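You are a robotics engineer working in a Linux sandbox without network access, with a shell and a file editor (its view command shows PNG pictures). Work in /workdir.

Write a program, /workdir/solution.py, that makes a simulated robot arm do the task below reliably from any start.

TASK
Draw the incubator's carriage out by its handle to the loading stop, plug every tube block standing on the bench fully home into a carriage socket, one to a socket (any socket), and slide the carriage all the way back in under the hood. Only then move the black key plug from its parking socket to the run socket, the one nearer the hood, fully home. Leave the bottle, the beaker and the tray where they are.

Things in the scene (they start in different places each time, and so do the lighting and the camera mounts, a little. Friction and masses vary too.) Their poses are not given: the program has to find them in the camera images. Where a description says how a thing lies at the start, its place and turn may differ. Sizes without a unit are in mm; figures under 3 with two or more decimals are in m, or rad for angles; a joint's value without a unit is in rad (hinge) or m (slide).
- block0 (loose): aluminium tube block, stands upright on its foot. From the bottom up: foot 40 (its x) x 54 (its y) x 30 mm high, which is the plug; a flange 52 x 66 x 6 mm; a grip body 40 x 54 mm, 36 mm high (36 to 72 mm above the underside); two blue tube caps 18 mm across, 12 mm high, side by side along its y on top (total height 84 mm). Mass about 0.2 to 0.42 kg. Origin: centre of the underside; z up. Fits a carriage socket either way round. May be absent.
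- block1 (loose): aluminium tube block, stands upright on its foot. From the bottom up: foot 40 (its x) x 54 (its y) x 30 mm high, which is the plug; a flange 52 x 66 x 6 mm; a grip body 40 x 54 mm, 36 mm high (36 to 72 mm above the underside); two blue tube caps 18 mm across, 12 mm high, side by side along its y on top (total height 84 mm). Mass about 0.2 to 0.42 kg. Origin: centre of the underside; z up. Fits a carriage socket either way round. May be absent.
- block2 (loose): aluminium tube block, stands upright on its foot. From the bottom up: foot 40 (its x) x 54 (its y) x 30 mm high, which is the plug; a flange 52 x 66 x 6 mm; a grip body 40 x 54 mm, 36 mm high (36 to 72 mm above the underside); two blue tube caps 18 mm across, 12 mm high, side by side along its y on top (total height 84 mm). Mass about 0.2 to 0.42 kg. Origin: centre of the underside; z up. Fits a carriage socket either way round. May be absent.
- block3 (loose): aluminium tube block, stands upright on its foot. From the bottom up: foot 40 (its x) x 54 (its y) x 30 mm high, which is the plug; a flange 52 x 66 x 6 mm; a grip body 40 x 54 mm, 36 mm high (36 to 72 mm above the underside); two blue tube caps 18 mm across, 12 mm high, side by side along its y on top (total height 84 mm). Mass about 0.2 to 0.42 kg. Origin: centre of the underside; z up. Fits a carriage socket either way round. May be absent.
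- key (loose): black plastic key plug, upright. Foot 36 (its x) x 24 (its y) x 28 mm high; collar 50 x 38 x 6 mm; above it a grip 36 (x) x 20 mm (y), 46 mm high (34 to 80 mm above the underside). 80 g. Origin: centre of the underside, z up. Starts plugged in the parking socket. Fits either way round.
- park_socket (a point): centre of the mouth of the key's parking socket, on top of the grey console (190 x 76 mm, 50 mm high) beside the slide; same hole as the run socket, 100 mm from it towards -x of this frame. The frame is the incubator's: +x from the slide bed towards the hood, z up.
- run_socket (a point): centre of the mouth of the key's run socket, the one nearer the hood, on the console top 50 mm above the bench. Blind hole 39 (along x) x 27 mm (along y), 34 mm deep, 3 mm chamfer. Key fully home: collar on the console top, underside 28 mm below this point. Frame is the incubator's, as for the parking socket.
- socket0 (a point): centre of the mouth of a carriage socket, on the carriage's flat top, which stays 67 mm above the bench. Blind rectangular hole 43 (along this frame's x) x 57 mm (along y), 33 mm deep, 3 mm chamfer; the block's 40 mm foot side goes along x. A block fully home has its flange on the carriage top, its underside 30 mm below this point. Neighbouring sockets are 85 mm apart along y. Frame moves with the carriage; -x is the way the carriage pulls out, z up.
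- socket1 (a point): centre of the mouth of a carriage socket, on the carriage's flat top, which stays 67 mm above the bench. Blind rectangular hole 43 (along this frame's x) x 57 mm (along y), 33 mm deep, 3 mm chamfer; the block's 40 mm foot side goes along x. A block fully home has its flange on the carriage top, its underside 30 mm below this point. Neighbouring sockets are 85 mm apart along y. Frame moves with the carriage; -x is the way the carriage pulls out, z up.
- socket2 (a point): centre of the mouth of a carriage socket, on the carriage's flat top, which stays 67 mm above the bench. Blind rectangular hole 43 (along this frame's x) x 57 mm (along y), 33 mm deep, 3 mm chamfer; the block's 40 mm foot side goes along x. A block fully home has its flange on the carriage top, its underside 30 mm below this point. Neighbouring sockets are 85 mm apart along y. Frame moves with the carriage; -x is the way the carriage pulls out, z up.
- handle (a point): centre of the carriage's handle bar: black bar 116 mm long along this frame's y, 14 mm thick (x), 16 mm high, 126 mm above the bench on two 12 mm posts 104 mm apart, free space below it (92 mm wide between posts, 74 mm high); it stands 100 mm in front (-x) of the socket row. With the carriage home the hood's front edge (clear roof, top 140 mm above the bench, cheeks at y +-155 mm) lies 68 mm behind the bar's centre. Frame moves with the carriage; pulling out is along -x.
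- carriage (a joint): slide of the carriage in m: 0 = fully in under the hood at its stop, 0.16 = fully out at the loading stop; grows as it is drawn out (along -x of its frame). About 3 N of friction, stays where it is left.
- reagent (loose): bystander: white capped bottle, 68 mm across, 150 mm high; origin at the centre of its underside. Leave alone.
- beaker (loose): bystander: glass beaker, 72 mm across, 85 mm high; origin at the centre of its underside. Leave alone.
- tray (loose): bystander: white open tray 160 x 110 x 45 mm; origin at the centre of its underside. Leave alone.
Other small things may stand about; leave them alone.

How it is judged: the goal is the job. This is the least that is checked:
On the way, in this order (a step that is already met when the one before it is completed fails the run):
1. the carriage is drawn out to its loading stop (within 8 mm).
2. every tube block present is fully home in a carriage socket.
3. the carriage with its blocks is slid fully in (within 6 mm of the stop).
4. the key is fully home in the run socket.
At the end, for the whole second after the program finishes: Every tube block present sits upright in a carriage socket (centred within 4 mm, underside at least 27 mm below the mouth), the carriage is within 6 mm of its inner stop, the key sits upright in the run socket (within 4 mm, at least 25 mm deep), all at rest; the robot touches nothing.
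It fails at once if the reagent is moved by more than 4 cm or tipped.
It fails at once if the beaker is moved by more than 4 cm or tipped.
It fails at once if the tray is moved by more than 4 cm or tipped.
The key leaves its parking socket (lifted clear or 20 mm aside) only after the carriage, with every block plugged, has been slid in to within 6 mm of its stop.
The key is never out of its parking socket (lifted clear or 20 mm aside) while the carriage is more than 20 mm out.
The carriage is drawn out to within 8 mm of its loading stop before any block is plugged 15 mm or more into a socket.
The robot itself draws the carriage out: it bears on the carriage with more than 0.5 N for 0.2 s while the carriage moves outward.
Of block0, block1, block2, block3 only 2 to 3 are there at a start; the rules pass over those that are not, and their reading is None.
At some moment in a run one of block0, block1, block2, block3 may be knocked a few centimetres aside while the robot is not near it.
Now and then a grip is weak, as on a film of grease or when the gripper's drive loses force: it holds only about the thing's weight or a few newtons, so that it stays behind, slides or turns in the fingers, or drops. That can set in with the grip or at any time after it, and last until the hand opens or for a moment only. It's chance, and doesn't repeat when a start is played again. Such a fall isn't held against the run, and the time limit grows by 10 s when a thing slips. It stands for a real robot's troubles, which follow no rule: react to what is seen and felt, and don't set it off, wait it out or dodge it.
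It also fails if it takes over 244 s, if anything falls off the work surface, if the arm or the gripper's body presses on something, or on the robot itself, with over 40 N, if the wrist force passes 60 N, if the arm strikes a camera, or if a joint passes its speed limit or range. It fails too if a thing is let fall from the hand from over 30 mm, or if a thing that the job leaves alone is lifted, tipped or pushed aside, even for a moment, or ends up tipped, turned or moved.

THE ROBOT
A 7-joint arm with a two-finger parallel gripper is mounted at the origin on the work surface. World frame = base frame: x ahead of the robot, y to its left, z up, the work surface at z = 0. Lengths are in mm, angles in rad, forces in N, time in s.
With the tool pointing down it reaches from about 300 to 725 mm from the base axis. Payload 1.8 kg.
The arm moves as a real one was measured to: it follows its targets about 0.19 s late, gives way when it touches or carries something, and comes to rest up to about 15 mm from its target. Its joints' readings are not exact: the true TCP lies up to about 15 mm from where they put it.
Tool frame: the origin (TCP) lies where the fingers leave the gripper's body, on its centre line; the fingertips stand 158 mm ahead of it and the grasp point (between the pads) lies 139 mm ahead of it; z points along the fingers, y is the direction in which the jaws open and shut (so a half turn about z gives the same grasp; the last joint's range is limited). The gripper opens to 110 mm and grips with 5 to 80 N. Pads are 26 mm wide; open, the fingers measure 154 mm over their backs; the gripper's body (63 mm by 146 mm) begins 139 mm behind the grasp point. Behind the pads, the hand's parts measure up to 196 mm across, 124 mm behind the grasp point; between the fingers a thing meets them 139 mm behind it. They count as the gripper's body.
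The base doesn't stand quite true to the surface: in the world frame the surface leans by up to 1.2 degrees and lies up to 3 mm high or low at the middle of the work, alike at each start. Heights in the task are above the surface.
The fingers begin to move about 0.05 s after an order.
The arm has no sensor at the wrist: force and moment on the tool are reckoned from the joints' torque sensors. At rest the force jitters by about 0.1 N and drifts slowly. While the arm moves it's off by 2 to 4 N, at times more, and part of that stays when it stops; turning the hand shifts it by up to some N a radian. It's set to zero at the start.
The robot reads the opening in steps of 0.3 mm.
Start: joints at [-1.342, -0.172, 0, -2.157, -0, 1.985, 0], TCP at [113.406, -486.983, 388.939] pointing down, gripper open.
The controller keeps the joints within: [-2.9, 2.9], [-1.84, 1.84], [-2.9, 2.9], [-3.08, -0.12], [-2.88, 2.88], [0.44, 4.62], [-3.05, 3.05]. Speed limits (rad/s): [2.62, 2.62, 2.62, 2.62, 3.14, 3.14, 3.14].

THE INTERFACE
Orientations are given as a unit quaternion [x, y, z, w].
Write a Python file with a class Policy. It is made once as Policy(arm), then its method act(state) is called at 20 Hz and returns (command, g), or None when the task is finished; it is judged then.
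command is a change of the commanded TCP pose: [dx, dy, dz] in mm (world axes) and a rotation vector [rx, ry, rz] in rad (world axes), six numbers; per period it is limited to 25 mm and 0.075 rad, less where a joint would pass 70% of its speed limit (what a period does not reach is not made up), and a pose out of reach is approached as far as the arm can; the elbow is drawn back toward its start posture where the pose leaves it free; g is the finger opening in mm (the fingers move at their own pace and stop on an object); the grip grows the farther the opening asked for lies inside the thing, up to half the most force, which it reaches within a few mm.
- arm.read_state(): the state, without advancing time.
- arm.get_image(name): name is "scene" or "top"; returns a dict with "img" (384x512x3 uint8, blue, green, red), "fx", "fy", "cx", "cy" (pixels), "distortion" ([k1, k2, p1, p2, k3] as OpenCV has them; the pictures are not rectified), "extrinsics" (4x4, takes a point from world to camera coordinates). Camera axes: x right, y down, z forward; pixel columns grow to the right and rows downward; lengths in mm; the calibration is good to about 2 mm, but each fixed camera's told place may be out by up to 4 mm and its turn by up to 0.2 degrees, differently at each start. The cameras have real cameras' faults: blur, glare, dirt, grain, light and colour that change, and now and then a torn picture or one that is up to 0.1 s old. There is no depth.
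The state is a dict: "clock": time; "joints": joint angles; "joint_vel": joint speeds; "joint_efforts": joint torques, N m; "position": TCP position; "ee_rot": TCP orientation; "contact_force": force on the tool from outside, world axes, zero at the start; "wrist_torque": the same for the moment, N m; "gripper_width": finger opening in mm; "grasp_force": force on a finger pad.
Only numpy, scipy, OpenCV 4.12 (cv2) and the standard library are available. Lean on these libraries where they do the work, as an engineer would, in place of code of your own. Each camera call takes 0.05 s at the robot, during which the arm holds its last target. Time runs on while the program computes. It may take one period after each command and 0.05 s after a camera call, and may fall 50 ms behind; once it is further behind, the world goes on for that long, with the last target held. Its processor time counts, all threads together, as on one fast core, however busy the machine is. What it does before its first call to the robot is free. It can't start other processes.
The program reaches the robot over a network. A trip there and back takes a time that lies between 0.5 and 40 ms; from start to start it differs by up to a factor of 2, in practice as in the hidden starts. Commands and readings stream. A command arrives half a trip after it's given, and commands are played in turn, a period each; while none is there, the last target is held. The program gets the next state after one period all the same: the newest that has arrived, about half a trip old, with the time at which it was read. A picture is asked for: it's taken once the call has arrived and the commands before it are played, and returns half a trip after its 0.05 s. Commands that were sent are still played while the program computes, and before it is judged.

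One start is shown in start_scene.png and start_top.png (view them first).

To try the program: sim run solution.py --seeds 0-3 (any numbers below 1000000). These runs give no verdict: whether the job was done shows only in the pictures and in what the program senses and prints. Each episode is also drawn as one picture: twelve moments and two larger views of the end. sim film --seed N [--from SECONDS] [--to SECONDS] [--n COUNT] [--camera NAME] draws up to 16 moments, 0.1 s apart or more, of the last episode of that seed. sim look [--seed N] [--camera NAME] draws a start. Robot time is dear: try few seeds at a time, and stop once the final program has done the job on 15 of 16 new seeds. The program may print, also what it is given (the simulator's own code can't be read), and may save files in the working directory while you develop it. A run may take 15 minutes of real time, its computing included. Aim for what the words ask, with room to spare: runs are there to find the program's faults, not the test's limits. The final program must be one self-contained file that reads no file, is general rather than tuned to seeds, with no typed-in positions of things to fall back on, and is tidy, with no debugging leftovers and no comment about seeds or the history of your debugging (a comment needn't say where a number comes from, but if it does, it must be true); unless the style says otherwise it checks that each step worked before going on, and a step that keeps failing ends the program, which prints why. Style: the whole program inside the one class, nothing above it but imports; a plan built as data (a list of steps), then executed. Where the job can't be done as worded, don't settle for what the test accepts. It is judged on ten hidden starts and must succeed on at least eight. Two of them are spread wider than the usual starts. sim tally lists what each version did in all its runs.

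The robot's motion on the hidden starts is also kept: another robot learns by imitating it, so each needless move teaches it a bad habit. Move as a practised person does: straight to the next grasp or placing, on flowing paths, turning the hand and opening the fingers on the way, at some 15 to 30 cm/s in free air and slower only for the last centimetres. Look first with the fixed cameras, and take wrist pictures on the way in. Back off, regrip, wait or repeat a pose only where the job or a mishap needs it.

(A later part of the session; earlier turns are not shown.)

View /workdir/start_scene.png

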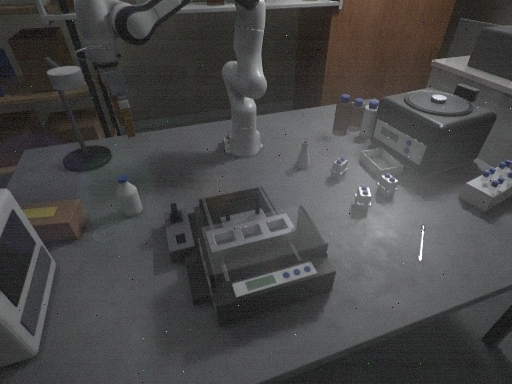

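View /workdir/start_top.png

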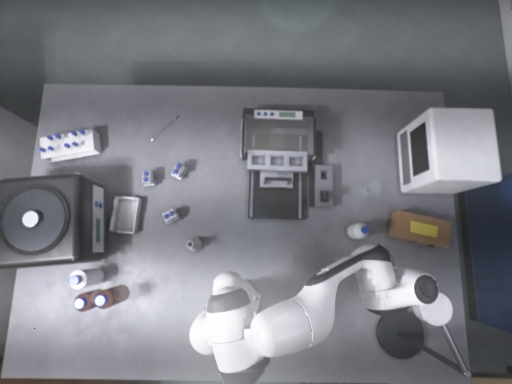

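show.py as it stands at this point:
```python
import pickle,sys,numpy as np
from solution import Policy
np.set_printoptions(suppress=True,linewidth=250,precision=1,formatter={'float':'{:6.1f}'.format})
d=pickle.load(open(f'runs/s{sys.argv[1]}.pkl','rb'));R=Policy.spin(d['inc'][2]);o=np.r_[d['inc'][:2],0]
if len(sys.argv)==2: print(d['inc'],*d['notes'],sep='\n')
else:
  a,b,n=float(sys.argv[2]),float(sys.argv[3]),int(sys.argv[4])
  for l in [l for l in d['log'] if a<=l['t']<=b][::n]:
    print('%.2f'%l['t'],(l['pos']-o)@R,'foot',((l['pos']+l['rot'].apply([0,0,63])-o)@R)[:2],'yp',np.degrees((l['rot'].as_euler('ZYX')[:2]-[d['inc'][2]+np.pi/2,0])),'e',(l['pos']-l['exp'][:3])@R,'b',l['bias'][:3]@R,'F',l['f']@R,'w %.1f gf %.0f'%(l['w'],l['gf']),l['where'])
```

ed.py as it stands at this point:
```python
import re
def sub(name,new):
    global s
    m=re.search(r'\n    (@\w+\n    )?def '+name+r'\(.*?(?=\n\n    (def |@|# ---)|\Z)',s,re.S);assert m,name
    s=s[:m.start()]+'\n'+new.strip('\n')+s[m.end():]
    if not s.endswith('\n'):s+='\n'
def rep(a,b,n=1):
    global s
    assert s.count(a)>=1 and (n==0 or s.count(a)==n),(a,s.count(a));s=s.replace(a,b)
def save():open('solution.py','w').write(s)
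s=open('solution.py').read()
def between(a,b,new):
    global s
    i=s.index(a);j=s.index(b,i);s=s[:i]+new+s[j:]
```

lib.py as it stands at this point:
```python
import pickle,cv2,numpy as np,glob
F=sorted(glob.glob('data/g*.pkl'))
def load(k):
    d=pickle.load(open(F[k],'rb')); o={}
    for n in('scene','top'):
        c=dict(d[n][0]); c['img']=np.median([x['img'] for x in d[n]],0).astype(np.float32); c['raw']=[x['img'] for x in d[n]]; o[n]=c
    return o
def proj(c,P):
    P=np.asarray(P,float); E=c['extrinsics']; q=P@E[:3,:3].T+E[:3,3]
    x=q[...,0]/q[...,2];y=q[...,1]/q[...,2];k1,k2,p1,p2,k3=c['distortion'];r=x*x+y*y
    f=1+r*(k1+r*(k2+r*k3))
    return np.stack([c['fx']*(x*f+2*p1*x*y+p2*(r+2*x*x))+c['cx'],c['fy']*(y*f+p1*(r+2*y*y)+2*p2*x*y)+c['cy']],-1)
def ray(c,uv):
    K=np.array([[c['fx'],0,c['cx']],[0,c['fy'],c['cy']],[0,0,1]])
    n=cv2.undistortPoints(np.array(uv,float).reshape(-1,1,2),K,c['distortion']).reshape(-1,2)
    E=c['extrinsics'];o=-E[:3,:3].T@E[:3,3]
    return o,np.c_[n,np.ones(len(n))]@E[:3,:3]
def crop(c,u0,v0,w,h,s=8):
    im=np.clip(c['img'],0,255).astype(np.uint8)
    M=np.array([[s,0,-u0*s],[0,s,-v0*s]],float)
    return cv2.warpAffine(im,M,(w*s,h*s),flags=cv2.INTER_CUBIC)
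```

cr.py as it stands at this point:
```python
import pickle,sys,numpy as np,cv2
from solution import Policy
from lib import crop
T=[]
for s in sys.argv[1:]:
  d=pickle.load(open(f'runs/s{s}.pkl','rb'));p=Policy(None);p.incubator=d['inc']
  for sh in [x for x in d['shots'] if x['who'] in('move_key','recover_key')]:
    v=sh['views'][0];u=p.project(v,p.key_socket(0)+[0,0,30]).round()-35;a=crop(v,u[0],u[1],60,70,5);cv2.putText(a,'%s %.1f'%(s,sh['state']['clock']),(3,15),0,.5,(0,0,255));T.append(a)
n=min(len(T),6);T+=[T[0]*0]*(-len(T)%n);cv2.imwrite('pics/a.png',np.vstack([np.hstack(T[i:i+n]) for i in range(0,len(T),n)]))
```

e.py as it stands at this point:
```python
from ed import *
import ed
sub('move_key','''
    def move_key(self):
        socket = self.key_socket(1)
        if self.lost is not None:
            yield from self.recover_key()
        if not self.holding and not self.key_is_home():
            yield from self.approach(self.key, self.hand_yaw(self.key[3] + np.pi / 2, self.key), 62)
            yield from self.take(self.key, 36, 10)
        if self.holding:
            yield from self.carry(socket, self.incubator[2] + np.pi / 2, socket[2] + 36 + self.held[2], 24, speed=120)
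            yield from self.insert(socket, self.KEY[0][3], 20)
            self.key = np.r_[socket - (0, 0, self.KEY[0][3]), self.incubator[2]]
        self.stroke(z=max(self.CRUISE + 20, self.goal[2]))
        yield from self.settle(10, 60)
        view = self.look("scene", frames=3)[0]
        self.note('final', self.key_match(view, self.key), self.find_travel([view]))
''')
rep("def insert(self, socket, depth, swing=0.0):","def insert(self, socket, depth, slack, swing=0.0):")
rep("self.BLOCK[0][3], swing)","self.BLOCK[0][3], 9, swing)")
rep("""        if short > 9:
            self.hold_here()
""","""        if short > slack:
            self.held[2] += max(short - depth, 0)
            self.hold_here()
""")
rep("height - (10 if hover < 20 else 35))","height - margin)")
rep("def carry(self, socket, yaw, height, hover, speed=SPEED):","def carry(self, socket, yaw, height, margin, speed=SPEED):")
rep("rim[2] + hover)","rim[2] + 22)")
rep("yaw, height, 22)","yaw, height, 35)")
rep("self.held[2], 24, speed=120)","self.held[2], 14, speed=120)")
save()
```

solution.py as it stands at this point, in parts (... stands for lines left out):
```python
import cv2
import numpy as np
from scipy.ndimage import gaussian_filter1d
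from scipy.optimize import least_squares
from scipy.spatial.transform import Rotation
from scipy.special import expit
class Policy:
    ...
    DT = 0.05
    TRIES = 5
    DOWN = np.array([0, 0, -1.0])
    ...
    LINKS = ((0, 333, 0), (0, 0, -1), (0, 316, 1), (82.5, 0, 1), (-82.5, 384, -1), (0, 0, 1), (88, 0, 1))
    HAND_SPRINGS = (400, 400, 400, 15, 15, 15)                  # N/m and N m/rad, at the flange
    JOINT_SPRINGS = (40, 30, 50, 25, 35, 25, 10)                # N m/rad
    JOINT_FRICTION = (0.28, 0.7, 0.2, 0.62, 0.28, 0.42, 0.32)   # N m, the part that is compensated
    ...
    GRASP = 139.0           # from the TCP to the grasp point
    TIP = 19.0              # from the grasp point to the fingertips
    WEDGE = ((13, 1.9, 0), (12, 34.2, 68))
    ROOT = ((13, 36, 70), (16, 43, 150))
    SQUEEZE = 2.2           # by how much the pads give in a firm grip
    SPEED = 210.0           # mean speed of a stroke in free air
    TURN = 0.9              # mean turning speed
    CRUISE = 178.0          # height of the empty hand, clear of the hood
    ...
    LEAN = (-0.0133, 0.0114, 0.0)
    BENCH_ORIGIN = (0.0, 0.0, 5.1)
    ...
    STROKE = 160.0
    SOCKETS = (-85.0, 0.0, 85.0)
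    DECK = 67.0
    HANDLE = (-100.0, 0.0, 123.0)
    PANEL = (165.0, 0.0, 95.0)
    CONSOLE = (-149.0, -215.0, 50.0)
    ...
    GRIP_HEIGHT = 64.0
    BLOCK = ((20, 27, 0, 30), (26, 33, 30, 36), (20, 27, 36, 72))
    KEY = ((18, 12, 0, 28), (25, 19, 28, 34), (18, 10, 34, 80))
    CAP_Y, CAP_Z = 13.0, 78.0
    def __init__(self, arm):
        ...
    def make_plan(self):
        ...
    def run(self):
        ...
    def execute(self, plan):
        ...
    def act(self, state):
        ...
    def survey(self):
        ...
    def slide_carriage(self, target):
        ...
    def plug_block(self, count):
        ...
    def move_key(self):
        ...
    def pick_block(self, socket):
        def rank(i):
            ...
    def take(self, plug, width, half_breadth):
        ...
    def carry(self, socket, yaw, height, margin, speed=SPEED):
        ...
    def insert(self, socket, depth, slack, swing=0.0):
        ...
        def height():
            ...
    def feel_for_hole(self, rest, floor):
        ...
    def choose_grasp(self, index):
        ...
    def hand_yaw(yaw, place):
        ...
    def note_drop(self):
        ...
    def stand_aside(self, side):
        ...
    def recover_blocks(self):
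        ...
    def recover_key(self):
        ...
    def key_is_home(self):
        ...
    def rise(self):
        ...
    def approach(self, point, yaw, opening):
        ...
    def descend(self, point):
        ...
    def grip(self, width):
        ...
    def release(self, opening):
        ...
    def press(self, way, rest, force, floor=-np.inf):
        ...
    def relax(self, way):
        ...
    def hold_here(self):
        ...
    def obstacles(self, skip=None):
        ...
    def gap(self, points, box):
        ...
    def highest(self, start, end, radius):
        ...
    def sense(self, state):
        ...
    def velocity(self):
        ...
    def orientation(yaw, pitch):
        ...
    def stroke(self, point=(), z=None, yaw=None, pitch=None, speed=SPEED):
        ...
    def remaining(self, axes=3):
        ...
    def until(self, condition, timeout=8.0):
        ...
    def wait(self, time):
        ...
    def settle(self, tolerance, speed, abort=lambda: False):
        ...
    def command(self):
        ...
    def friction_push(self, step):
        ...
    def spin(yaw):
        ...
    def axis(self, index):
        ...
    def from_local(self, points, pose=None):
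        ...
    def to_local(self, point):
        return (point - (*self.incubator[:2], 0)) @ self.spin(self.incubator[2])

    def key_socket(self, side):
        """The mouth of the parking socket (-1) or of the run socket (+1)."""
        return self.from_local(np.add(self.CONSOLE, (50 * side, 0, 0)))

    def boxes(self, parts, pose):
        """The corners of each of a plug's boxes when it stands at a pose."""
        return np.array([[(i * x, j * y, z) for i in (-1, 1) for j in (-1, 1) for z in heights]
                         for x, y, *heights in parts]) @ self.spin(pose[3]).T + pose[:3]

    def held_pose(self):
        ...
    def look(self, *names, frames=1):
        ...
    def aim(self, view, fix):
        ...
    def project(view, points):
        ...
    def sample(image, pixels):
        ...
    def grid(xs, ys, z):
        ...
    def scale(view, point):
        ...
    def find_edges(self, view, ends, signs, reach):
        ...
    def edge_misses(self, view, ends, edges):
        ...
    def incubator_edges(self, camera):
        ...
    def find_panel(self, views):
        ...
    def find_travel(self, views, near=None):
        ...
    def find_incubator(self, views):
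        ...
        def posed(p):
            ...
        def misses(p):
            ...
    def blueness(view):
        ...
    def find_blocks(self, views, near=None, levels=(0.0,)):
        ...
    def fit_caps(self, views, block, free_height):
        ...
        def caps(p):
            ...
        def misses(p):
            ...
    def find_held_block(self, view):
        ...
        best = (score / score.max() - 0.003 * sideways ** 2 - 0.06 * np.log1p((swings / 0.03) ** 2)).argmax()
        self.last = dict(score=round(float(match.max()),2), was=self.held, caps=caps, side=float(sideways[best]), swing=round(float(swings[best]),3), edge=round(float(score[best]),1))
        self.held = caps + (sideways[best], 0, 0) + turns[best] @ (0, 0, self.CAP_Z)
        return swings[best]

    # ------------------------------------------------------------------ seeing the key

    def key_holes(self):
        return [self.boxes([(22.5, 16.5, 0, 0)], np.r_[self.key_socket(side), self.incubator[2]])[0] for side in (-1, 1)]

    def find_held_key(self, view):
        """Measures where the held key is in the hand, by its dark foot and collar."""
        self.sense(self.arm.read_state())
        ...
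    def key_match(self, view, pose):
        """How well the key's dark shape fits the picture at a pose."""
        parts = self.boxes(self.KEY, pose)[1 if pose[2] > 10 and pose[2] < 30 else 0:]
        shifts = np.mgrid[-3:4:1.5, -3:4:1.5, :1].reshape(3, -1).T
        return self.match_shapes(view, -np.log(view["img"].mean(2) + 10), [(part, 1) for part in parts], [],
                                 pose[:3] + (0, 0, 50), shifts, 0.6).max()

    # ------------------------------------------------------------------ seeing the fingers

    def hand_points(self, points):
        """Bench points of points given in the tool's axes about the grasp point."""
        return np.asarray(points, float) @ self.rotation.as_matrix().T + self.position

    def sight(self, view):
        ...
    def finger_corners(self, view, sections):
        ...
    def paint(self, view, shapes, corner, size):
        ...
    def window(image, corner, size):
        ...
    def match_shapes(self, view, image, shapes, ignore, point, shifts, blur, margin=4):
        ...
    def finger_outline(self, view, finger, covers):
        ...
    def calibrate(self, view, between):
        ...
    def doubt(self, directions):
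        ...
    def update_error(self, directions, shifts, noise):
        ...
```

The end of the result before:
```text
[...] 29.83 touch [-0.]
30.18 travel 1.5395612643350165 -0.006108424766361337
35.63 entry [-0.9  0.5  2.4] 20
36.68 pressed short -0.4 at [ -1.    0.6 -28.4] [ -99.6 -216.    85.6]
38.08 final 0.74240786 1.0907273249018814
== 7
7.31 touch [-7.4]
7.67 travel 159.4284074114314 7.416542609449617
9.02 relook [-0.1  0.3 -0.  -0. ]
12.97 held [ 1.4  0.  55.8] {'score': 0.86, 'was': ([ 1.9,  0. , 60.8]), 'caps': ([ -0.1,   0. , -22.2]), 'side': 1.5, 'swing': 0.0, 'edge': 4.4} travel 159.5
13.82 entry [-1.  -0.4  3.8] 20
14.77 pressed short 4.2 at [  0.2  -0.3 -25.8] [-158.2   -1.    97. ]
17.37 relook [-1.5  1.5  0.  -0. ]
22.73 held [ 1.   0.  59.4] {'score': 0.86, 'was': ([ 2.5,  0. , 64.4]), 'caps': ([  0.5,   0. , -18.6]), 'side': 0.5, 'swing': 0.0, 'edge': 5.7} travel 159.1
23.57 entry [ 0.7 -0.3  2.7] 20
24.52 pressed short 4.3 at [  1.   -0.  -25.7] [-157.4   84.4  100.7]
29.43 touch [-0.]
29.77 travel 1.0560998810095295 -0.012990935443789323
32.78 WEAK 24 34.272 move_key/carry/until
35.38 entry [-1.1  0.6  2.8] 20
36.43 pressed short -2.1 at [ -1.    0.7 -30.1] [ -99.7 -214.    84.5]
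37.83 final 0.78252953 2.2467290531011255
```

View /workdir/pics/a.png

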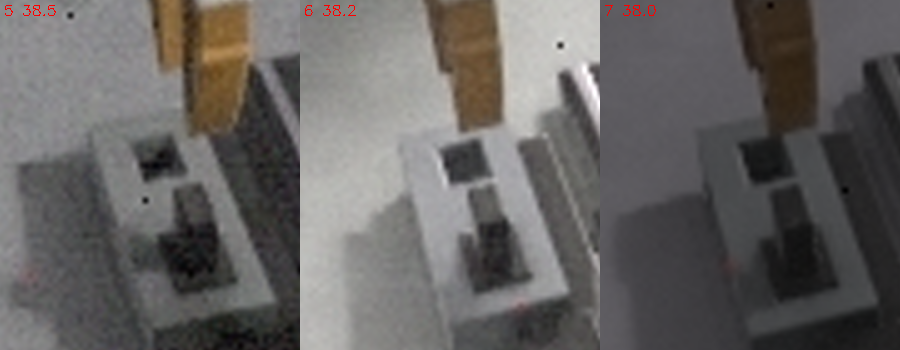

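```bash
cd /workdir && python3 show.py 4 34.2 36 1 | cut -c1-230; python3 show.py 5 33 36 2| cut -c1-230; sim film --seed 4 --from 34.8 --to 37 --n 8
```

```text
34.22 [-203.1 -213.7  116.4] foot [-204.0 -213.9] yp [   0.5    0.2] e [  -4.1    1.3   30.4] b [  -5.1    1.8    3.8] F [   5.9    3.9    1.0] w 62.0 gf 0 move_key/take/descend/settle/until
34.27 [-203.2 -212.9  106.9] foot [-204.2 -213.1] yp [   0.5    0.1] e [  -4.2    2.1   20.9] b [  -4.9    1.7    3.7] F [   6.2    4.4    0.6] w 62.0 gf 0 move_key/take/descend/settle/until
34.32 [-203.3 -212.4   98.4] foot [-204.5 -212.5] yp [   0.5    0.1] e [  -4.3    2.6   12.4] b [  -4.6    1.5    3.7] F [   6.1    3.9   -0.0] w 62.0 gf 0 move_key/take/descend/settle/until
34.37 [-203.5 -212.2   91.6] foot [-204.7 -212.4] yp [   0.5    0.1] e [  -4.5    2.8    5.6] b [  -4.1    1.2    3.7] F [   6.5    4.1   -0.6] w 62.0 gf 0 move_key/take/descend/settle/until
34.42 [-203.5 -212.4   86.6] foot [-204.9 -212.5] yp [   0.5    0.1] e [  -4.5    2.6    0.6] b [  -3.6    0.9    3.7] F [   5.7    4.7   -0.3] w 62.0 gf 0 move_key/take/descend/settle/until
34.47 [-203.5 -212.7   83.6] foot [-204.9 -212.8] yp [   0.4    0.1] e [  -4.5    2.3   -2.4] b [  -3.1    0.7    4.0] F [   5.5    4.6   -0.7] w 62.0 gf 0 move_key/take/descend/settle/until
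34.52 [-203.6 -212.9   82.2] foot [-205.1 -213.0] yp [   0.4    0.0] e [  -4.6    2.1   -3.8] b [  -2.6    0.5    4.4] F [   5.4    4.3   -0.2] w 62.0 gf 0 move_key/take/descend/settle/until
34.57 [-203.4 -213.2   82.1] foot [-204.9 -213.2] yp [   0.3    0.0] e [  -4.4    1.8   -3.9] b [  -2.1    0.3    4.7] F [   5.2    4.4   -0.2] w 62.0 gf 0 move_key/take/descend/settle/until
34.62 [-202.7 -213.7   82.8] foot [-204.0 -213.7] yp [   0.2    0.1] e [  -3.7    1.3   -3.2] b [  -1.8    0.2    4.9] F [   5.3    4.4    0.2] w 62.0 gf 0 move_key/take/descend/settle/until
34.67 [-201.5 -214.3   83.8] foot [-202.7 -214.4] yp [   0.2    0.1] e [  -2.5    0.7   -2.2] b [  -1.6    0.2    4.9] F [   5.3    4.1   -0.4] w 62.0 gf 0 move_key/take/descend/settle/until
34.72 [-200.2 -214.8   84.9] foot [-201.2 -215.0] yp [   0.1    0.1] e [  -1.2    0.2   -1.1] b [  -1.6    0.3    4.9] F [   4.7    4.2   -0.4] w 62.0 gf 0 move_key/take/descend/settle/until
34.77 [-199.0 -215.2   85.9] foot [-199.9 -215.4] yp [   0.1    0.2] e [  -0.0   -0.2   -0.1] b [  -1.7    0.3    4.7] F [   4.7    4.0   -1.0] w 62.0 gf 0 move_key/take/descend/settle/until
34.82 [-198.1 -215.5   86.7] foot [-198.9 -215.7] yp [   0.0    0.2] e [   0.9   -0.5    0.7] b [  -1.9    0.4    4.6] F [   4.7    4.3   -1.5] w 62.0 gf 0 move_key/take/descend/settle/until
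34.87 [-197.5 -215.5   87.2] foot [-198.2 -215.7] yp [   0.0    0.2] e [   1.5   -0.5    1.2] b [  -1.9    0.4    4.6] F [   4.8    3.9   -1.5] w 62.0 gf 0 move_key/take/grip/until
34.92 [-197.3 -215.4   87.3] foot [-197.9 -215.6] yp [  -0.0    0.2] e [   1.7   -0.4    1.3] b [  -1.9    0.4    4.6] F [   4.9    3.9   -1.3] w 62.0 gf 0 move_key/take/grip/until
34.97 [-197.2 -215.2   87.3] foot [-197.8 -215.4] yp [  -0.0    0.1] e [   1.8   -0.2    1.3] b [  -1.9    0.4    4.6] F [   4.7    3.8   -1.9] w 52.8 gf 0 move_key/take/grip/until
35.02 [-197.2 -215.1   87.2] foot [-197.8 -215.2] yp [  -0.0    0.1] e [   1.8   -0.1    1.2] b [  -1.9    0.4    4.6] F [   0.6    4.2    6.8] w 37.3 gf 5 move_key/take/grip/until
35.07 [-198.7 -215.1   87.2] foot [-199.6 -215.1] yp [  -0.1   -0.0] e [   0.3   -0.1    1.2] b [  -1.9    0.4    4.6] F [   6.4    2.8   -1.2] w 33.5 gf 40 move_key/take/grip/wait/until
35.12 [-198.8 -215.3   87.2] foot [-199.7 -215.3] yp [  -0.1   -0.0] e [   0.2   -0.3    1.2] b [  -1.9    0.4    4.6] F [   6.1    3.3   -1.4] w 33.5 gf 40 move_key/take/grip/wait/until
35.17 [-198.4 -215.1   86.6] foot [-199.2 -215.0] yp [  -0.1   -0.1] e [   0.1    0.2  -64.0] b [  -2.2    0.6    3.4] F [   5.9    3.3   -0.4] w 33.7 gf 40 move_key/carry/until
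35.27 [-198.3 -214.9   86.6] foot [-199.1 -214.7] yp [  -0.1   -0.1] e [   0.2    0.4  -64.0] b [  -2.2    0.5    3.4] F [   5.7    3.2   -0.6] w 35.6 gf 5 move_key/carry/until
35.32 [-198.2 -214.7   86.6] foot [-199.0 -214.5] yp [  -0.1   -0.1] e [   0.3    0.6  -64.0] b [  -2.2    0.5    3.4] F [   5.7    3.0   -0.7] w 35.9 gf 3 move_key/carry/until
35.37 [-198.1 -214.5   86.6] foot [-198.9 -214.4] yp [  -0.1   -0.2] e [   0.4    0.7  -64.0] b [  -2.3    0.4    3.5] F [   5.4    3.0   -1.2] w 35.9 gf 3 move_key/carry/until
35.42 [-197.8 -214.5   87.0] foot [-198.5 -214.3] yp [  -0.1   -0.2] e [   0.7    0.8  -63.6] b [  -2.4    0.3    3.8] F [   5.1    3.1   -1.8] w 35.9 gf 3 move_key/carry/until
35.47 [-197.7 -214.4   88.1] foot [-198.5 -214.2] yp [  -0.1   -0.2] e [   0.8    0.9  -62.6] b [  -2.5    0.2    4.0] F [   4.9    3.4   -2.9] w 35.9 gf 3 move_key/carry/until
35.52 [-197.6 -214.3   90.4] foot [-198.4 -214.1] yp [  -0.1   -0.2] e [   0.9    0.9  -60.2] b [  -2.5    0.1    4.2] F [   4.6    3.5   -3.4] w 35.9 gf 3 move_key/carry/until
35.57 [-197.4 -214.3   94.3] foot [-198.3 -214.0] yp [  -0.1   -0.3] e [   1.1    0.9  -56.4] b [  -2.6    0.1    4.4] F [   4.3    3.6   -3.8] w 35.6 gf 3 move_key/carry/until
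35.62 [-197.1 -214.4   99.8] foot [-198.0 -214.0] yp [  -0.1   -0.4] e [   1.4    0.9  -50.8] b [  -2.7    0.0    4.5] F [   4.9    3.3   -3.2] w 35.6 gf 3 move_key/carry/until
35.67 [-196.6 -214.4  106.8] foot [-197.5 -214.0] yp [  -0.1   -0.4] e [ -97.6    0.5  -43.8] b [  -2.8   -0.0    4.7] F [   4.7    3.9   -3.3] w 35.6 gf 3 move_key/carry/until
35.72 [-195.9 -214.5  115.0] foot [-196.7 -214.1] yp [  -0.1   -0.4] e [ -96.9    0.4  -35.7] b [  -3.0   -0.1    4.8] F [   5.6    4.1   -2.1] w 34.8 gf 2 move_key/carry/until
35.77 [-195.2 -214.6  123.7] foot [-195.9 -214.1] yp [  -0.1   -0.4] e [  -0.7    0.6  -25.8] b [  -3.0   -0.1    0.0] F [   5.2    4.5   -0.8] w 29.9 gf 0 
33.00 [-197.3 -214.7   87.0] foot [-197.8 -214.6] yp [   0.1   -0.1] e [   1.7    0.3    1.0] b [  -0.9    0.0    4.2] F [  -1.9   -6.0    3.6] w 37.3 gf 2 move_key/take/grip/until
33.10 [-198.3 -214.8   87.0] foot [-199.0 -214.7] yp [   0.0   -0.1] e [   0.7    0.2    1.0] b [  -0.9    0.0    4.2] F [   2.2   -6.5   -1.2] w 34.0 gf 40 move_key/take/grip/wait/until
33.25 [-198.3 -215.5   87.3] foot [-199.0 -215.3] yp [  -0.1   -0.2] e [   0.0    0.1  -64.0] b [  -1.6   -0.2    3.2] F [   2.2   -6.5   -0.2] w 34.0 gf 40 move_key/carry/until
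33.35 [-198.2 -215.5   87.4] foot [-198.8 -215.3] yp [  -0.1   -0.2] e [   0.1    0.1  -63.9] b [  -1.6   -0.2    3.4] F [   1.9   -6.3   -1.5] w 34.0 gf 40 move_key/carry/until
33.45 [-198.1 -215.2   88.5] foot [-198.8 -214.9] yp [  -0.1   -0.2] e [   0.3    0.4  -62.8] b [  -1.7   -0.3    3.8] F [   2.1   -6.5   -3.0] w 34.0 gf 40 move_key/carry/until
33.55 [-197.8 -214.6   94.3] foot [-198.7 -214.2] yp [  -0.0   -0.3] e [   0.5    1.0  -57.0] b [  -1.7   -0.4    4.2] F [   1.5   -6.6   -4.2] w 34.0 gf 40 move_key/carry/until
33.65 [-197.4 -214.4  106.2] foot [-198.5 -213.9] yp [  -0.0   -0.5] e [ -98.4    1.0  -45.1] b [  -1.8   -0.6    4.6] F [   1.2   -7.3   -3.9] w 34.0 gf 40 move_key/carry/until
33.75 [-196.7 -214.7  122.2] foot [-197.7 -214.1] yp [  -0.1   -0.6] e [ -97.7    0.7  -29.1] b [  -2.0   -0.7    4.9] F [   2.1   -6.2   -2.1] w 34.0 gf 40 move_key/carry/until
33.85 [-193.9 -214.5  139.0] foot [-194.4 -213.8] yp [  -0.0   -0.6] e [ -94.9    0.9  -12.4] b [  -2.3   -0.8    5.2] F [   2.8   -4.7   -0.8] w 34.0 gf 40 move_key/carry/until
33.95 [-188.5 -214.0  150.6] foot [-188.7 -213.4] yp [  -0.0   -0.6] e [ -89.5    1.3   -0.7] b [  -2.4   -0.9    5.2] F [   2.1   -4.9   -0.0] w 34.3 gf 25 move_key/carry/until
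34.05 [-181.1 -213.1  156.6] foot [-180.9 -212.6] yp [   0.0   -0.5] e [ -82.1    2.2    5.3] b [  -2.4   -1.0    5.0] F [   0.1   -4.6    0.9] w 34.8 gf 16 move_key/carry/until
34.15 [-170.2 -212.3  158.9] foot [-170.0 -211.9] yp [   0.1   -0.4] e [ -71.2    3.1    7.6] b [  -2.3   -1.0    4.8] F [   0.8   -4.4    0.3] w 34.8 gf 16 move_key/carry/until
34.25 [-155.6 -212.0  158.9] foot [-155.4 -211.7] yp [   0.1   -0.2] e [ -56.6    3.4   21.5] b [  -2.1   -1.1    4.7] F [   1.0   -4.3    0.2] w 34.8 gf 16 move_key/carry/settle/until
34.35 [-139.2 -212.1  157.5] foot [-139.0 -212.0] yp [   0.1   -0.1] e [ -40.2    3.2   20.2] b [  -2.0   -1.1    4.5] F [   1.3   -4.6   -0.2] w 34.8 gf 16 move_key/carry/settle/until
34.45 [-122.6 -212.7  154.8] foot [-122.3 -212.7] yp [   0.1   -0.0] e [ -23.6    2.6   17.4] b [  -1.8   -1.2    4.3] F [   1.0   -5.3   -0.3] w 34.8 gf 16 move_key/carry/settle/until
34.55 [-109.2 -213.5  149.0] foot [-108.8 -213.6] yp [   0.1    0.1] e [ -10.2    1.9   11.7] b [  -1.5   -1.3    4.0] F [   2.1   -5.1    0.7] w 34.8 gf 16 move_key/carry/settle/until
34.65 [-103.1 -213.8  140.9] foot [-103.1 -213.9] yp [   0.1    0.1] e [  -4.1    1.5    3.6] b [  -0.9   -1.5    3.8] F [   1.6   -4.7   -0.3] w 34.8 gf 16 move_key/carry/settle/until
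34.75 [-100.8 -214.3  134.9] foot [-101.1 -214.4] yp [   0.1    0.1] e [  -1.8    1.0   -2.4] b [  -0.1   -1.7    4.5] F [   0.8   -4.4   -0.7] w 34.8 gf 16 move_key/carry/settle/until
34.85 [ -98.7 -215.2  133.1] foot [ -99.1 -215.3] yp [   0.0    0.1] e [   0.3    0.1   -4.2] b [  -0.1   -1.7    5.5] F [   0.9   -4.5   -0.4] w 34.8 gf 16 move_key/carry/settle/until
34.95 [ -97.4 -216.0  134.2] foot [ -97.7 -216.0] yp [  -0.0    0.1] e [   1.6   -0.6   -3.1] b [  -0.5   -1.5    6.1] F [   1.0   -4.8   -1.1] w 34.8 gf 16 move_key/carry/settle/until
35.05 [ -96.9 -216.3  136.3] foot [ -97.2 -216.3] yp [  -0.1    0.0] e [   2.1   -0.9   -1.1] b [  -1.0   -1.3    6.1] F [   0.9   -4.5   -0.9] w 34.8 gf 16 move_key/carry/settle/until
35.15 [ -96.5 -216.2  137.0] foot [ -96.9 -216.2] yp [  -0.1    0.0] e [   2.1   -0.8    1.4] b [  -1.6   -1.1    6.1] F [   0.7   -4.6   -1.4] w 34.8 gf 16 move_key/insert
35.25 [ -96.4 -215.9  137.0] foot [ -96.8 -215.8] yp [  -0.0   -0.0] e [   2.2   -0.5    5.0] b [  -2.1   -1.0    6.1] F [   1.0   -4.9   -1.5] w 34.8 gf 16 move_key/insert
35.35 [ -96.5 -215.5  136.9] foot [ -96.9 -215.4] yp [  -0.0   -0.0] e [   2.1   -0.2    8.3] b [  -2.6   -1.0    5.9] F [   1.1   -5.1   -1.2] w 34.8 gf 16 move_key/insert
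35.45 [ -97.5 -215.1  135.8] foot [ -98.0 -215.0] yp [  -0.0   -0.1] e [   1.1    0.2   10.7] b [  -2.9   -1.1    5.3] F [   1.9   -4.7   -0.4] w 34.8 gf 16 move_key/insert
35.55 [ -98.9 -214.9  133.3] foot [ -99.5 -214.7] yp [  -0.0   -0.2] e [  -0.2    0.5   11.7] b [  -2.8   -1.2    4.7] F [   1.8   -4.9    0.5] w 34.8 gf 16 move_key/insert
35.65 [ -99.6 -214.8  129.5] foot [-100.4 -214.6] yp [  -0.0   -0.2] e [  -1.0    0.5   11.4] b [  -2.5   -1.3    4.1] F [   2.1   -5.1    0.7] w 34.8 gf 16 move_key/insert
35.75 [-100.0 -214.9  125.1] foot [-100.8 -214.6] yp [  -0.0   -0.2] e [  -1.4    0.5   10.5] b [  -2.2   -1.4    3.6] F [   1.6   -4.3    0.7] w 34.8 gf 16 move_key/insert
35.85 [-100.0 -214.9  120.5] foot [-100.8 -214.7] yp [  -0.1   -0.2] e [  -1.4    0.4    9.4] b [  -1.9   -1.5    3.3] F [   1.7   -4.7    0.6] w 34.8 gf 16 move_key/insert
35.95 [ -99.9 -215.0  116.1] foot [-100.7 -214.7] yp [  -0.1   -0.3] e [  -1.2    0.4    8.5] b [  -1.9   -1.5    3.3] F [   1.5   -4.5    0.4] w 34.8 gf 16 move_key/insert
picture: /workdir/pics/part_1_4.png
```

```bash
cd /workdir && cp runs/s[4-7].pkl keep/ && cat > e.py <<'EOF'
from ed import *
between("    def key_holes(self):","    # ------------------------------------------------------------------ seeing the fingers",'''    def find_key(self, view):
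        """The key's pose: home in either socket, or standing on the console.  None if it is neither."""
        yaw = self.incubator[2]
        top = self.boxes([(92, 35, 0, 0)], np.r_[self.key_socket(0), yaw])[0]
        holes = [(self.boxes([(21, 15, 0, 0)], np.r_[self.key_socket(side), yaw])[0], 0.6) for side in (-1, 1)]
        corner, size = self.project(view, self.key_socket(0) + (0, 0, 25)).round() - 40, 80
        dark = -self.window(np.log(view["img"].mean(2) + 10), corner - 1, size + 2)

        def match(pose):
            parts = self.boxes(self.KEY, pose)[int(pose[2] < self.CONSOLE[2] - 20):]
            faces = [face for part in parts for face in ((part, 1), (part[1::2], 0.6))]
            template = cv2.GaussianBlur(self.paint(view, holes + faces, corner, size), (0, 0), 0.6)
            mask = self.paint(view, [(shape, 1) for shape in (top, *parts)], corner, size)
            return cv2.matchTemplate(dark, template, cv2.TM_CCOEFF_NORMED, mask=np.float32(mask > 0.5)).max()

        standing = self.from_local(np.mgrid[-80:81:5, -12:13:6, :1].reshape(3, -1).T + self.CONSOLE)
        poses = [self.seated_key(-1), self.seated_key(1), *np.c_[standing, np.full(len(standing), yaw)]]
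        scores = np.array([match(pose) for pose in poses])
        self.last = scores[:2], scores[2:].max(), self.to_local(poses[2+scores[2:].argmax()][:3])
        return poses[scores.argmax()] if scores.max() > 0.6 else None

''')
rep('''    def boxes(self, parts, pose):''','''    def seated_key(self, side):
        return np.r_[self.key_socket(side) - (0, 0, self.KEY[0][3]), self.incubator[2]]

    def boxes(self, parts, pose):''')
save()
EOF
python3 e.py; cat > t6.py <<'EOF'
import pickle,sys,numpy as np,time
from solution import Policy
np.set_printoptions(precision=2,suppress=True)
for s in sys.argv[1:]:
  d=pickle.load(open(f'runs/s{s}.pkl','rb'));p=Policy(None);p.incubator=d['inc']
  for sh in [x for x in d['shots'] if x['who'] in('survey','move_key','recover_key','look_for_key')]:
    v=sh['views'][0];v['img']=v['img'].astype(np.float32);t=time.time();p.find_key(v);print(s,sh['who'],p.last,'%.2f'%(time.time()-t))
EOF
OMP_NUM_THREADS=1 python3 t6.py 0 1 2 3 4 5 6 7
```

```text
0 survey (array([0.85, 0.39], dtype=float32), np.float32(0.74075264), array([-179., -215.,   50.])) 4.44
0 move_key (array([0.7 , 0.43], dtype=float32), np.float32(0.7259531), array([-189., -227.,   50.])) 4.15
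0 move_key (array([0.41, 0.78], dtype=float32), np.float32(0.7169243), array([ -89., -215.,   50.])) 4.21
1 survey (array([0.88, 0.28], dtype=float32), np.float32(0.8124949), array([-189., -227.,   50.])) 4.19
1 move_key (array([0.7 , 0.31], dtype=float32), np.float32(0.7657868), array([-204., -227.,   50.])) 4.34
1 move_key (array([0.15, 0.81], dtype=float32), np.float32(0.7462492), array([ -94., -221.,   50.])) 4.37
2 survey (array([0.9 , 0.48], dtype=float32), np.float32(0.7824176), array([-174., -215.,   50.])) 4.44
2 move_key (array([0.85, 0.5 ], dtype=float32), np.float32(0.81331086), array([-189., -221.,   50.])) 4.49
2 move_key (array([0.53, 0.88], dtype=float32), np.float32(0.7863766), array([ -94., -215.,   50.])) 4.56
3 survey (array([0.91, 0.46], dtype=float32), np.float32(0.7976175), array([-174., -221.,   50.])) 4.51
3 move_key (array([0.85, 0.49], dtype=float32), np.float32(0.8145844), array([-194., -221.,   50.])) 4.50
3 move_key (array([0.46, 0.79], dtype=float32), np.float32(0.71973234), array([ -94., -221.,   50.])) 4.52
4 survey (array([0.85, 0.51], dtype=float32), np.float32(0.7498135), array([-174., -221.,   50.])) 4.45
5 survey (array([0.85, 0.36], dtype=float32), np.float32(0.75606674), array([-174., -227.,   50.])) 4.48
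5 move_key (array([0.28, 0.83], dtype=float32), np.float32(0.7688474), array([ -69., -227.,   50.])) 4.54
6 survey (array([0.91, 0.46], dtype=float32), np.float32(0.7967612), array([-179., -221.,   50.])) 4.53
6 move_key (array([0.45, 0.88], dtype=float32), np.float32(0.77687514), array([ -69., -221.,   50.])) 4.52
7 survey (array([0.91, 0.46], dtype=float32), np.float32(0.7852775), array([-179., -221.,   50.])) 4.49
7 move_key (array([0.43, 0.87], dtype=float32), np.float32(0.7755493), array([ -89., -221.,   50.])) 4.22
```

```bash
cd /workdir && cat > e.py <<'EOF'
from ed import *
sub('find_key','''
    def find_key(self, view):
        """The key's pose: home in either socket, or standing on the console.  None if it is neither."""
        yaw = self.incubator[2]
        top = self.boxes([(92, 35, 0, 0)], np.r_[self.key_socket(0), yaw])[0]
        holes = [(self.boxes([(20.5, 14.5, 0, 0)], np.r_[self.key_socket(side), yaw])[0], 0.8) for side in (-1, 1)]
        corner, size = self.project(view, self.key_socket(0) + (0, 0, 25)).round() - 40, 80
        dark = -self.window(np.log(view["img"].mean(2) + 10), corner, size)

        def match(pose):
            parts = self.boxes(self.KEY, pose)[int(pose[2] < self.CONSOLE[2] - 20):]
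            faces = [face for part in parts for face in ((part, 1), (part[1::2], 0.6))]
            template = cv2.GaussianBlur(self.paint(view, holes + faces, corner, size), (0, 0), 0.6)
            inside = self.paint(view, [(shape, 1) for shape in (top, *parts)], corner, size) > 0.5
            return np.corrcoef(template[inside], dark[inside])[0, 1]

        standing = self.from_local(np.mgrid[-80:81:5, -12:13:4, :1].reshape(3, -1).T + self.CONSOLE)
        poses = [self.seated_key(-1), self.seated_key(1), *np.c_[standing, np.full(len(standing), yaw)]]
        scores = np.array([match(pose) for pose in poses])
        self.last = scores[:2], scores[2:].max(), self.to_local(poses[2+scores[2:].argmax()][:3])
        return poses[scores.argmax()] if scores.max() > 0.6 else None
''')
save()
EOF
python3 e.py;OMP_NUM_THREADS=1 python3 t6.py 0 1 2 3 4 5 6 7
```

```text
0 survey (array([0.74, 0.4 ]), np.float64(0.6887066101472712), array([-184., -215.,   50.])) 0.69
0 move_key (array([0.74, 0.44]), np.float64(0.7499248591761868), array([-189., -223.,   50.])) 0.72
0 move_key (array([0.47, 0.8 ]), np.float64(0.7251019623085829), array([ -89., -215.,   50.])) 0.72
1 survey (array([0.8 , 0.32]), np.float64(0.8008640427049338), array([-189., -227.,   50.])) 0.74
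1 move_key (array([0.69, 0.33]), np.float64(0.7629139807335861), array([-194., -227.,   50.])) 0.72
1 move_key (array([0.23, 0.79]), np.float64(0.7222999226592178), array([ -89., -223.,   50.])) 0.75
2 survey (array([0.92, 0.54]), np.float64(0.8089482568859906), array([-174., -215.,   50.])) 0.68
2 move_key (array([0.87, 0.54]), np.float64(0.8350386306505148), array([-189., -219.,   50.])) 0.72
2 move_key (array([0.53, 0.81]), np.float64(0.7698612793712812), array([ -89., -219.,   50.])) 0.75
3 survey (array([0.92, 0.52]), np.float64(0.8236220003026352), array([-174., -223.,   50.])) 0.77
3 move_key (array([0.87, 0.52]), np.float64(0.8387268450289967), array([-189., -219.,   50.])) 0.71
3 move_key (array([0.49, 0.78]), np.float64(0.7121530983805497), array([ -89., -219.,   50.])) 0.66
4 survey (array([0.84, 0.55]), np.float64(0.7676050398177688), array([-179., -215.,   50.])) 0.75
5 survey (array([0.85, 0.4 ]), np.float64(0.7860494475140343), array([-179., -223.,   50.])) 0.73
5 move_key (array([0.36, 0.83]), np.float64(0.774721350115614), array([ -69., -223.,   50.])) 0.65
6 survey (array([0.92, 0.51]), np.float64(0.8244220591905372), array([-174., -219.,   50.])) 0.76
6 move_key (array([0.52, 0.89]), np.float64(0.8005684058909625), array([ -69., -219.,   50.])) 0.74
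7 survey (array([0.89, 0.51]), np.float64(0.7818949325790802), array([-179., -219.,   50.])) 0.77
7 move_key (array([0.49, 0.89]), np.float64(0.792820323079083), array([ -89., -219.,   50.])) 0.80
```

```bash
cd /workdir && cat > t7.py <<'EOF'
import pickle,sys,numpy as np,cv2
from solution import Policy
from lib import crop
T=[];U=[]
for s,who in ((0,'survey'),(1,'survey'),(4,'survey'),(5,'move_key'),(6,'move_key')):
  d=pickle.load(open(f'runs/s{s}.pkl','rb'));p=Policy(None);p.incubator=d['inc']
  v=[x for x in d['shots'] if x['who']==who][-1]['views'][0]
  u=p.project(v,p.key_socket(0)+[0,0,30]).round()-(22,35);a=crop(v,u[0],u[1],44,64,7);a=np.uint8(np.clip(a*(230/np.percentile(a,97)),0,255));b=a.copy()
  for part in [*p.boxes(p.KEY,p.seated_key(-1 if who=='survey' else 1))[1:],*[p.boxes([(20.5,14.5,0,0)],np.r_[p.key_socket(k),d['inc'][2]])[0] for k in(-1,1)],p.boxes([(95,38,0,0)],np.r_[p.key_socket(0),d['inc'][2]])[0]]:
    cv2.polylines(b,[cv2.convexHull(np.int32((p.project(v,part)-u)*7))],True,(0,255,0))
  T.append(np.vstack([a,b]))
cv2.imwrite('pics/a.png',np.hstack(T))
EOF
python3 t7.py
```

View /workdir/pics/a.png

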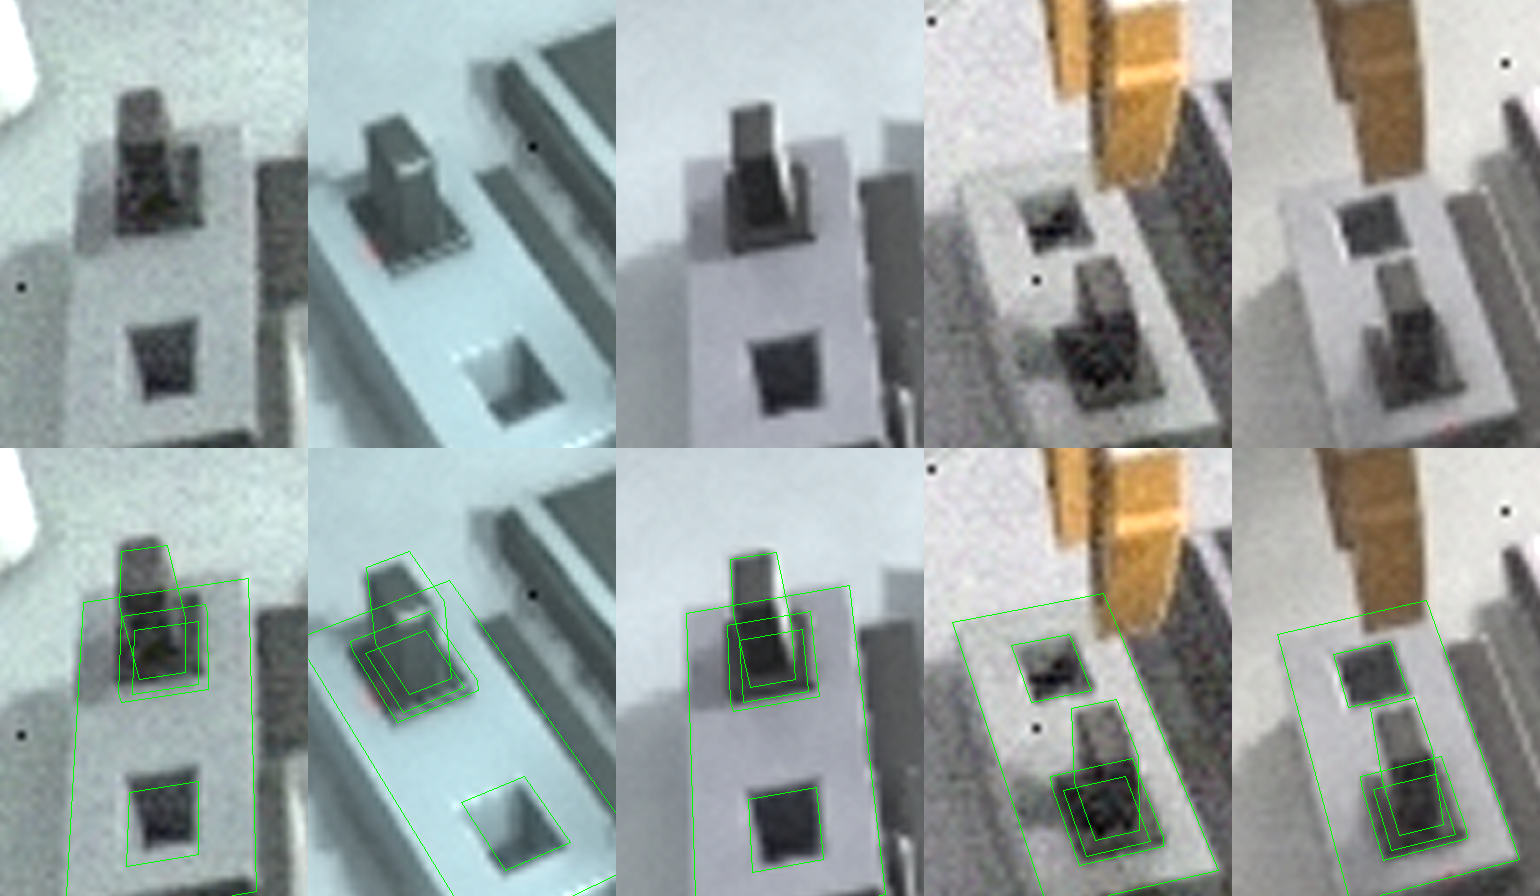

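```bash
cd /workdir && cat > e.py <<'EOF'
from ed import *
sub('find_key','''
    def find_key(self, view):
        """The key's pose: home in either socket, or standing on the console.  None if it is neither."""
        yaw = self.incubator[2]
        corner, size = self.project(view, self.key_socket(0) + (0, 0, 35)).round() - 36, 72
        holes = [(self.boxes([(20.5, 14.5, 0, 0)], np.r_[self.key_socket(side), yaw])[0], 0.7) for side in (-1, 1)]
        dark = -self.window(np.log(view["img"].mean(2) + 10), corner, size)
        slopes = np.array(np.gradient(dark))
        slopes /= np.linalg.norm(slopes, axis=0) + 0.1

        def match(pose):
            parts = self.boxes(self.KEY, pose)[int(pose[2] < self.CONSOLE[2] - 20):]
            outline = np.ravel(np.gradient(self.paint(view, holes + [(part, 1) for part in parts], corner, size)))
            return outline @ slopes.ravel() / abs(outline).sum()

        standing = self.from_local(np.mgrid[-80:81:4, -12:13:4, :1].reshape(3, -1).T + self.CONSOLE)
        poses = [self.seated_key(-1), self.seated_key(1), *np.c_[standing, np.full(len(standing), yaw)]]
        scores = np.array([match(pose) for pose in poses])
        self.last = scores[:2], scores[2:].max(), self.to_local(poses[2+scores[2:].argmax()][:3])
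        return poses[scores.argmax()] if scores.max() > 0.6 else None
''')
save()
EOF
python3 e.py;sed -i "s/t=time.time();/p.aim(v,d['fix']['scene']);t=time.time();/" t6.py; OMP_NUM_THREADS=1 python3 t6.py 0 1 2 3 4 5 6 7
```

```text
0 survey (array([0.56, 0.11], dtype=float32), np.float32(0.42287776), array([-169., -211.,   50.])) 0.40
0 move_key (array([0.38, 0.06], dtype=float32), np.float32(0.39547542), array([-189., -227.,   50.])) 0.41
0 move_key (array([0.18, 0.49], dtype=float32), np.float32(0.33912277), array([ -93., -211.,   50.])) 0.46
1 survey (array([0.47, 0.08], dtype=float32), np.float32(0.35126433), array([-169., -227.,   50.])) 0.40
1 move_key (array([0.35, 0.08], dtype=float32), np.float32(0.3358672), array([-185., -223.,   50.])) 0.39
1 move_key (array([0.1, 0.4], dtype=float32), np.float32(0.31911612), array([ -77., -223.,   50.])) 0.30
2 survey (array([0.56, 0.13], dtype=float32), np.float32(0.45232415), array([-165., -215.,   50.])) 0.39
2 move_key (array([0.5 , 0.08], dtype=float32), np.float32(0.43259844), array([-189., -215.,   50.])) 0.38
2 move_key (array([0.21, 0.4 ], dtype=float32), np.float32(0.3221508), array([-157., -219.,   50.])) 0.45
3 survey (array([0.54, 0.11], dtype=float32), np.float32(0.41108885), array([-169., -219.,   50.])) 0.40
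3 move_key (array([0.43, 0.09], dtype=float32), np.float32(0.38175428), array([-193., -219.,   50.])) 0.39
3 move_key (array([0.13, 0.4 ], dtype=float32), np.float32(0.31705877), array([ -93., -223.,   50.])) 0.36
4 survey (array([0.53, 0.14], dtype=float32), np.float32(0.41488326), array([-165., -215.,   50.])) 0.30
5 survey (array([0.53, 0.12], dtype=float32), np.float32(0.4147955), array([-165., -223.,   50.])) 0.26
5 move_key (array([0.15, 0.53], dtype=float32), np.float32(0.36394), array([ -69., -223.,   50.])) 0.35
6 survey (array([0.53, 0.11], dtype=float32), np.float32(0.42879832), array([-165., -219.,   50.])) 0.30
6 move_key (array([0.12, 0.5 ], dtype=float32), np.float32(0.40431944), array([ -93., -223.,   50.])) 0.28
7 survey (array([0.54, 0.1 ], dtype=float32), np.float32(0.41900447), array([-165., -219.,   50.])) 0.30
7 move_key (array([0.1, 0.5], dtype=float32), np.float32(0.38760453), array([-109., -223.,   50.])) 0.39
```

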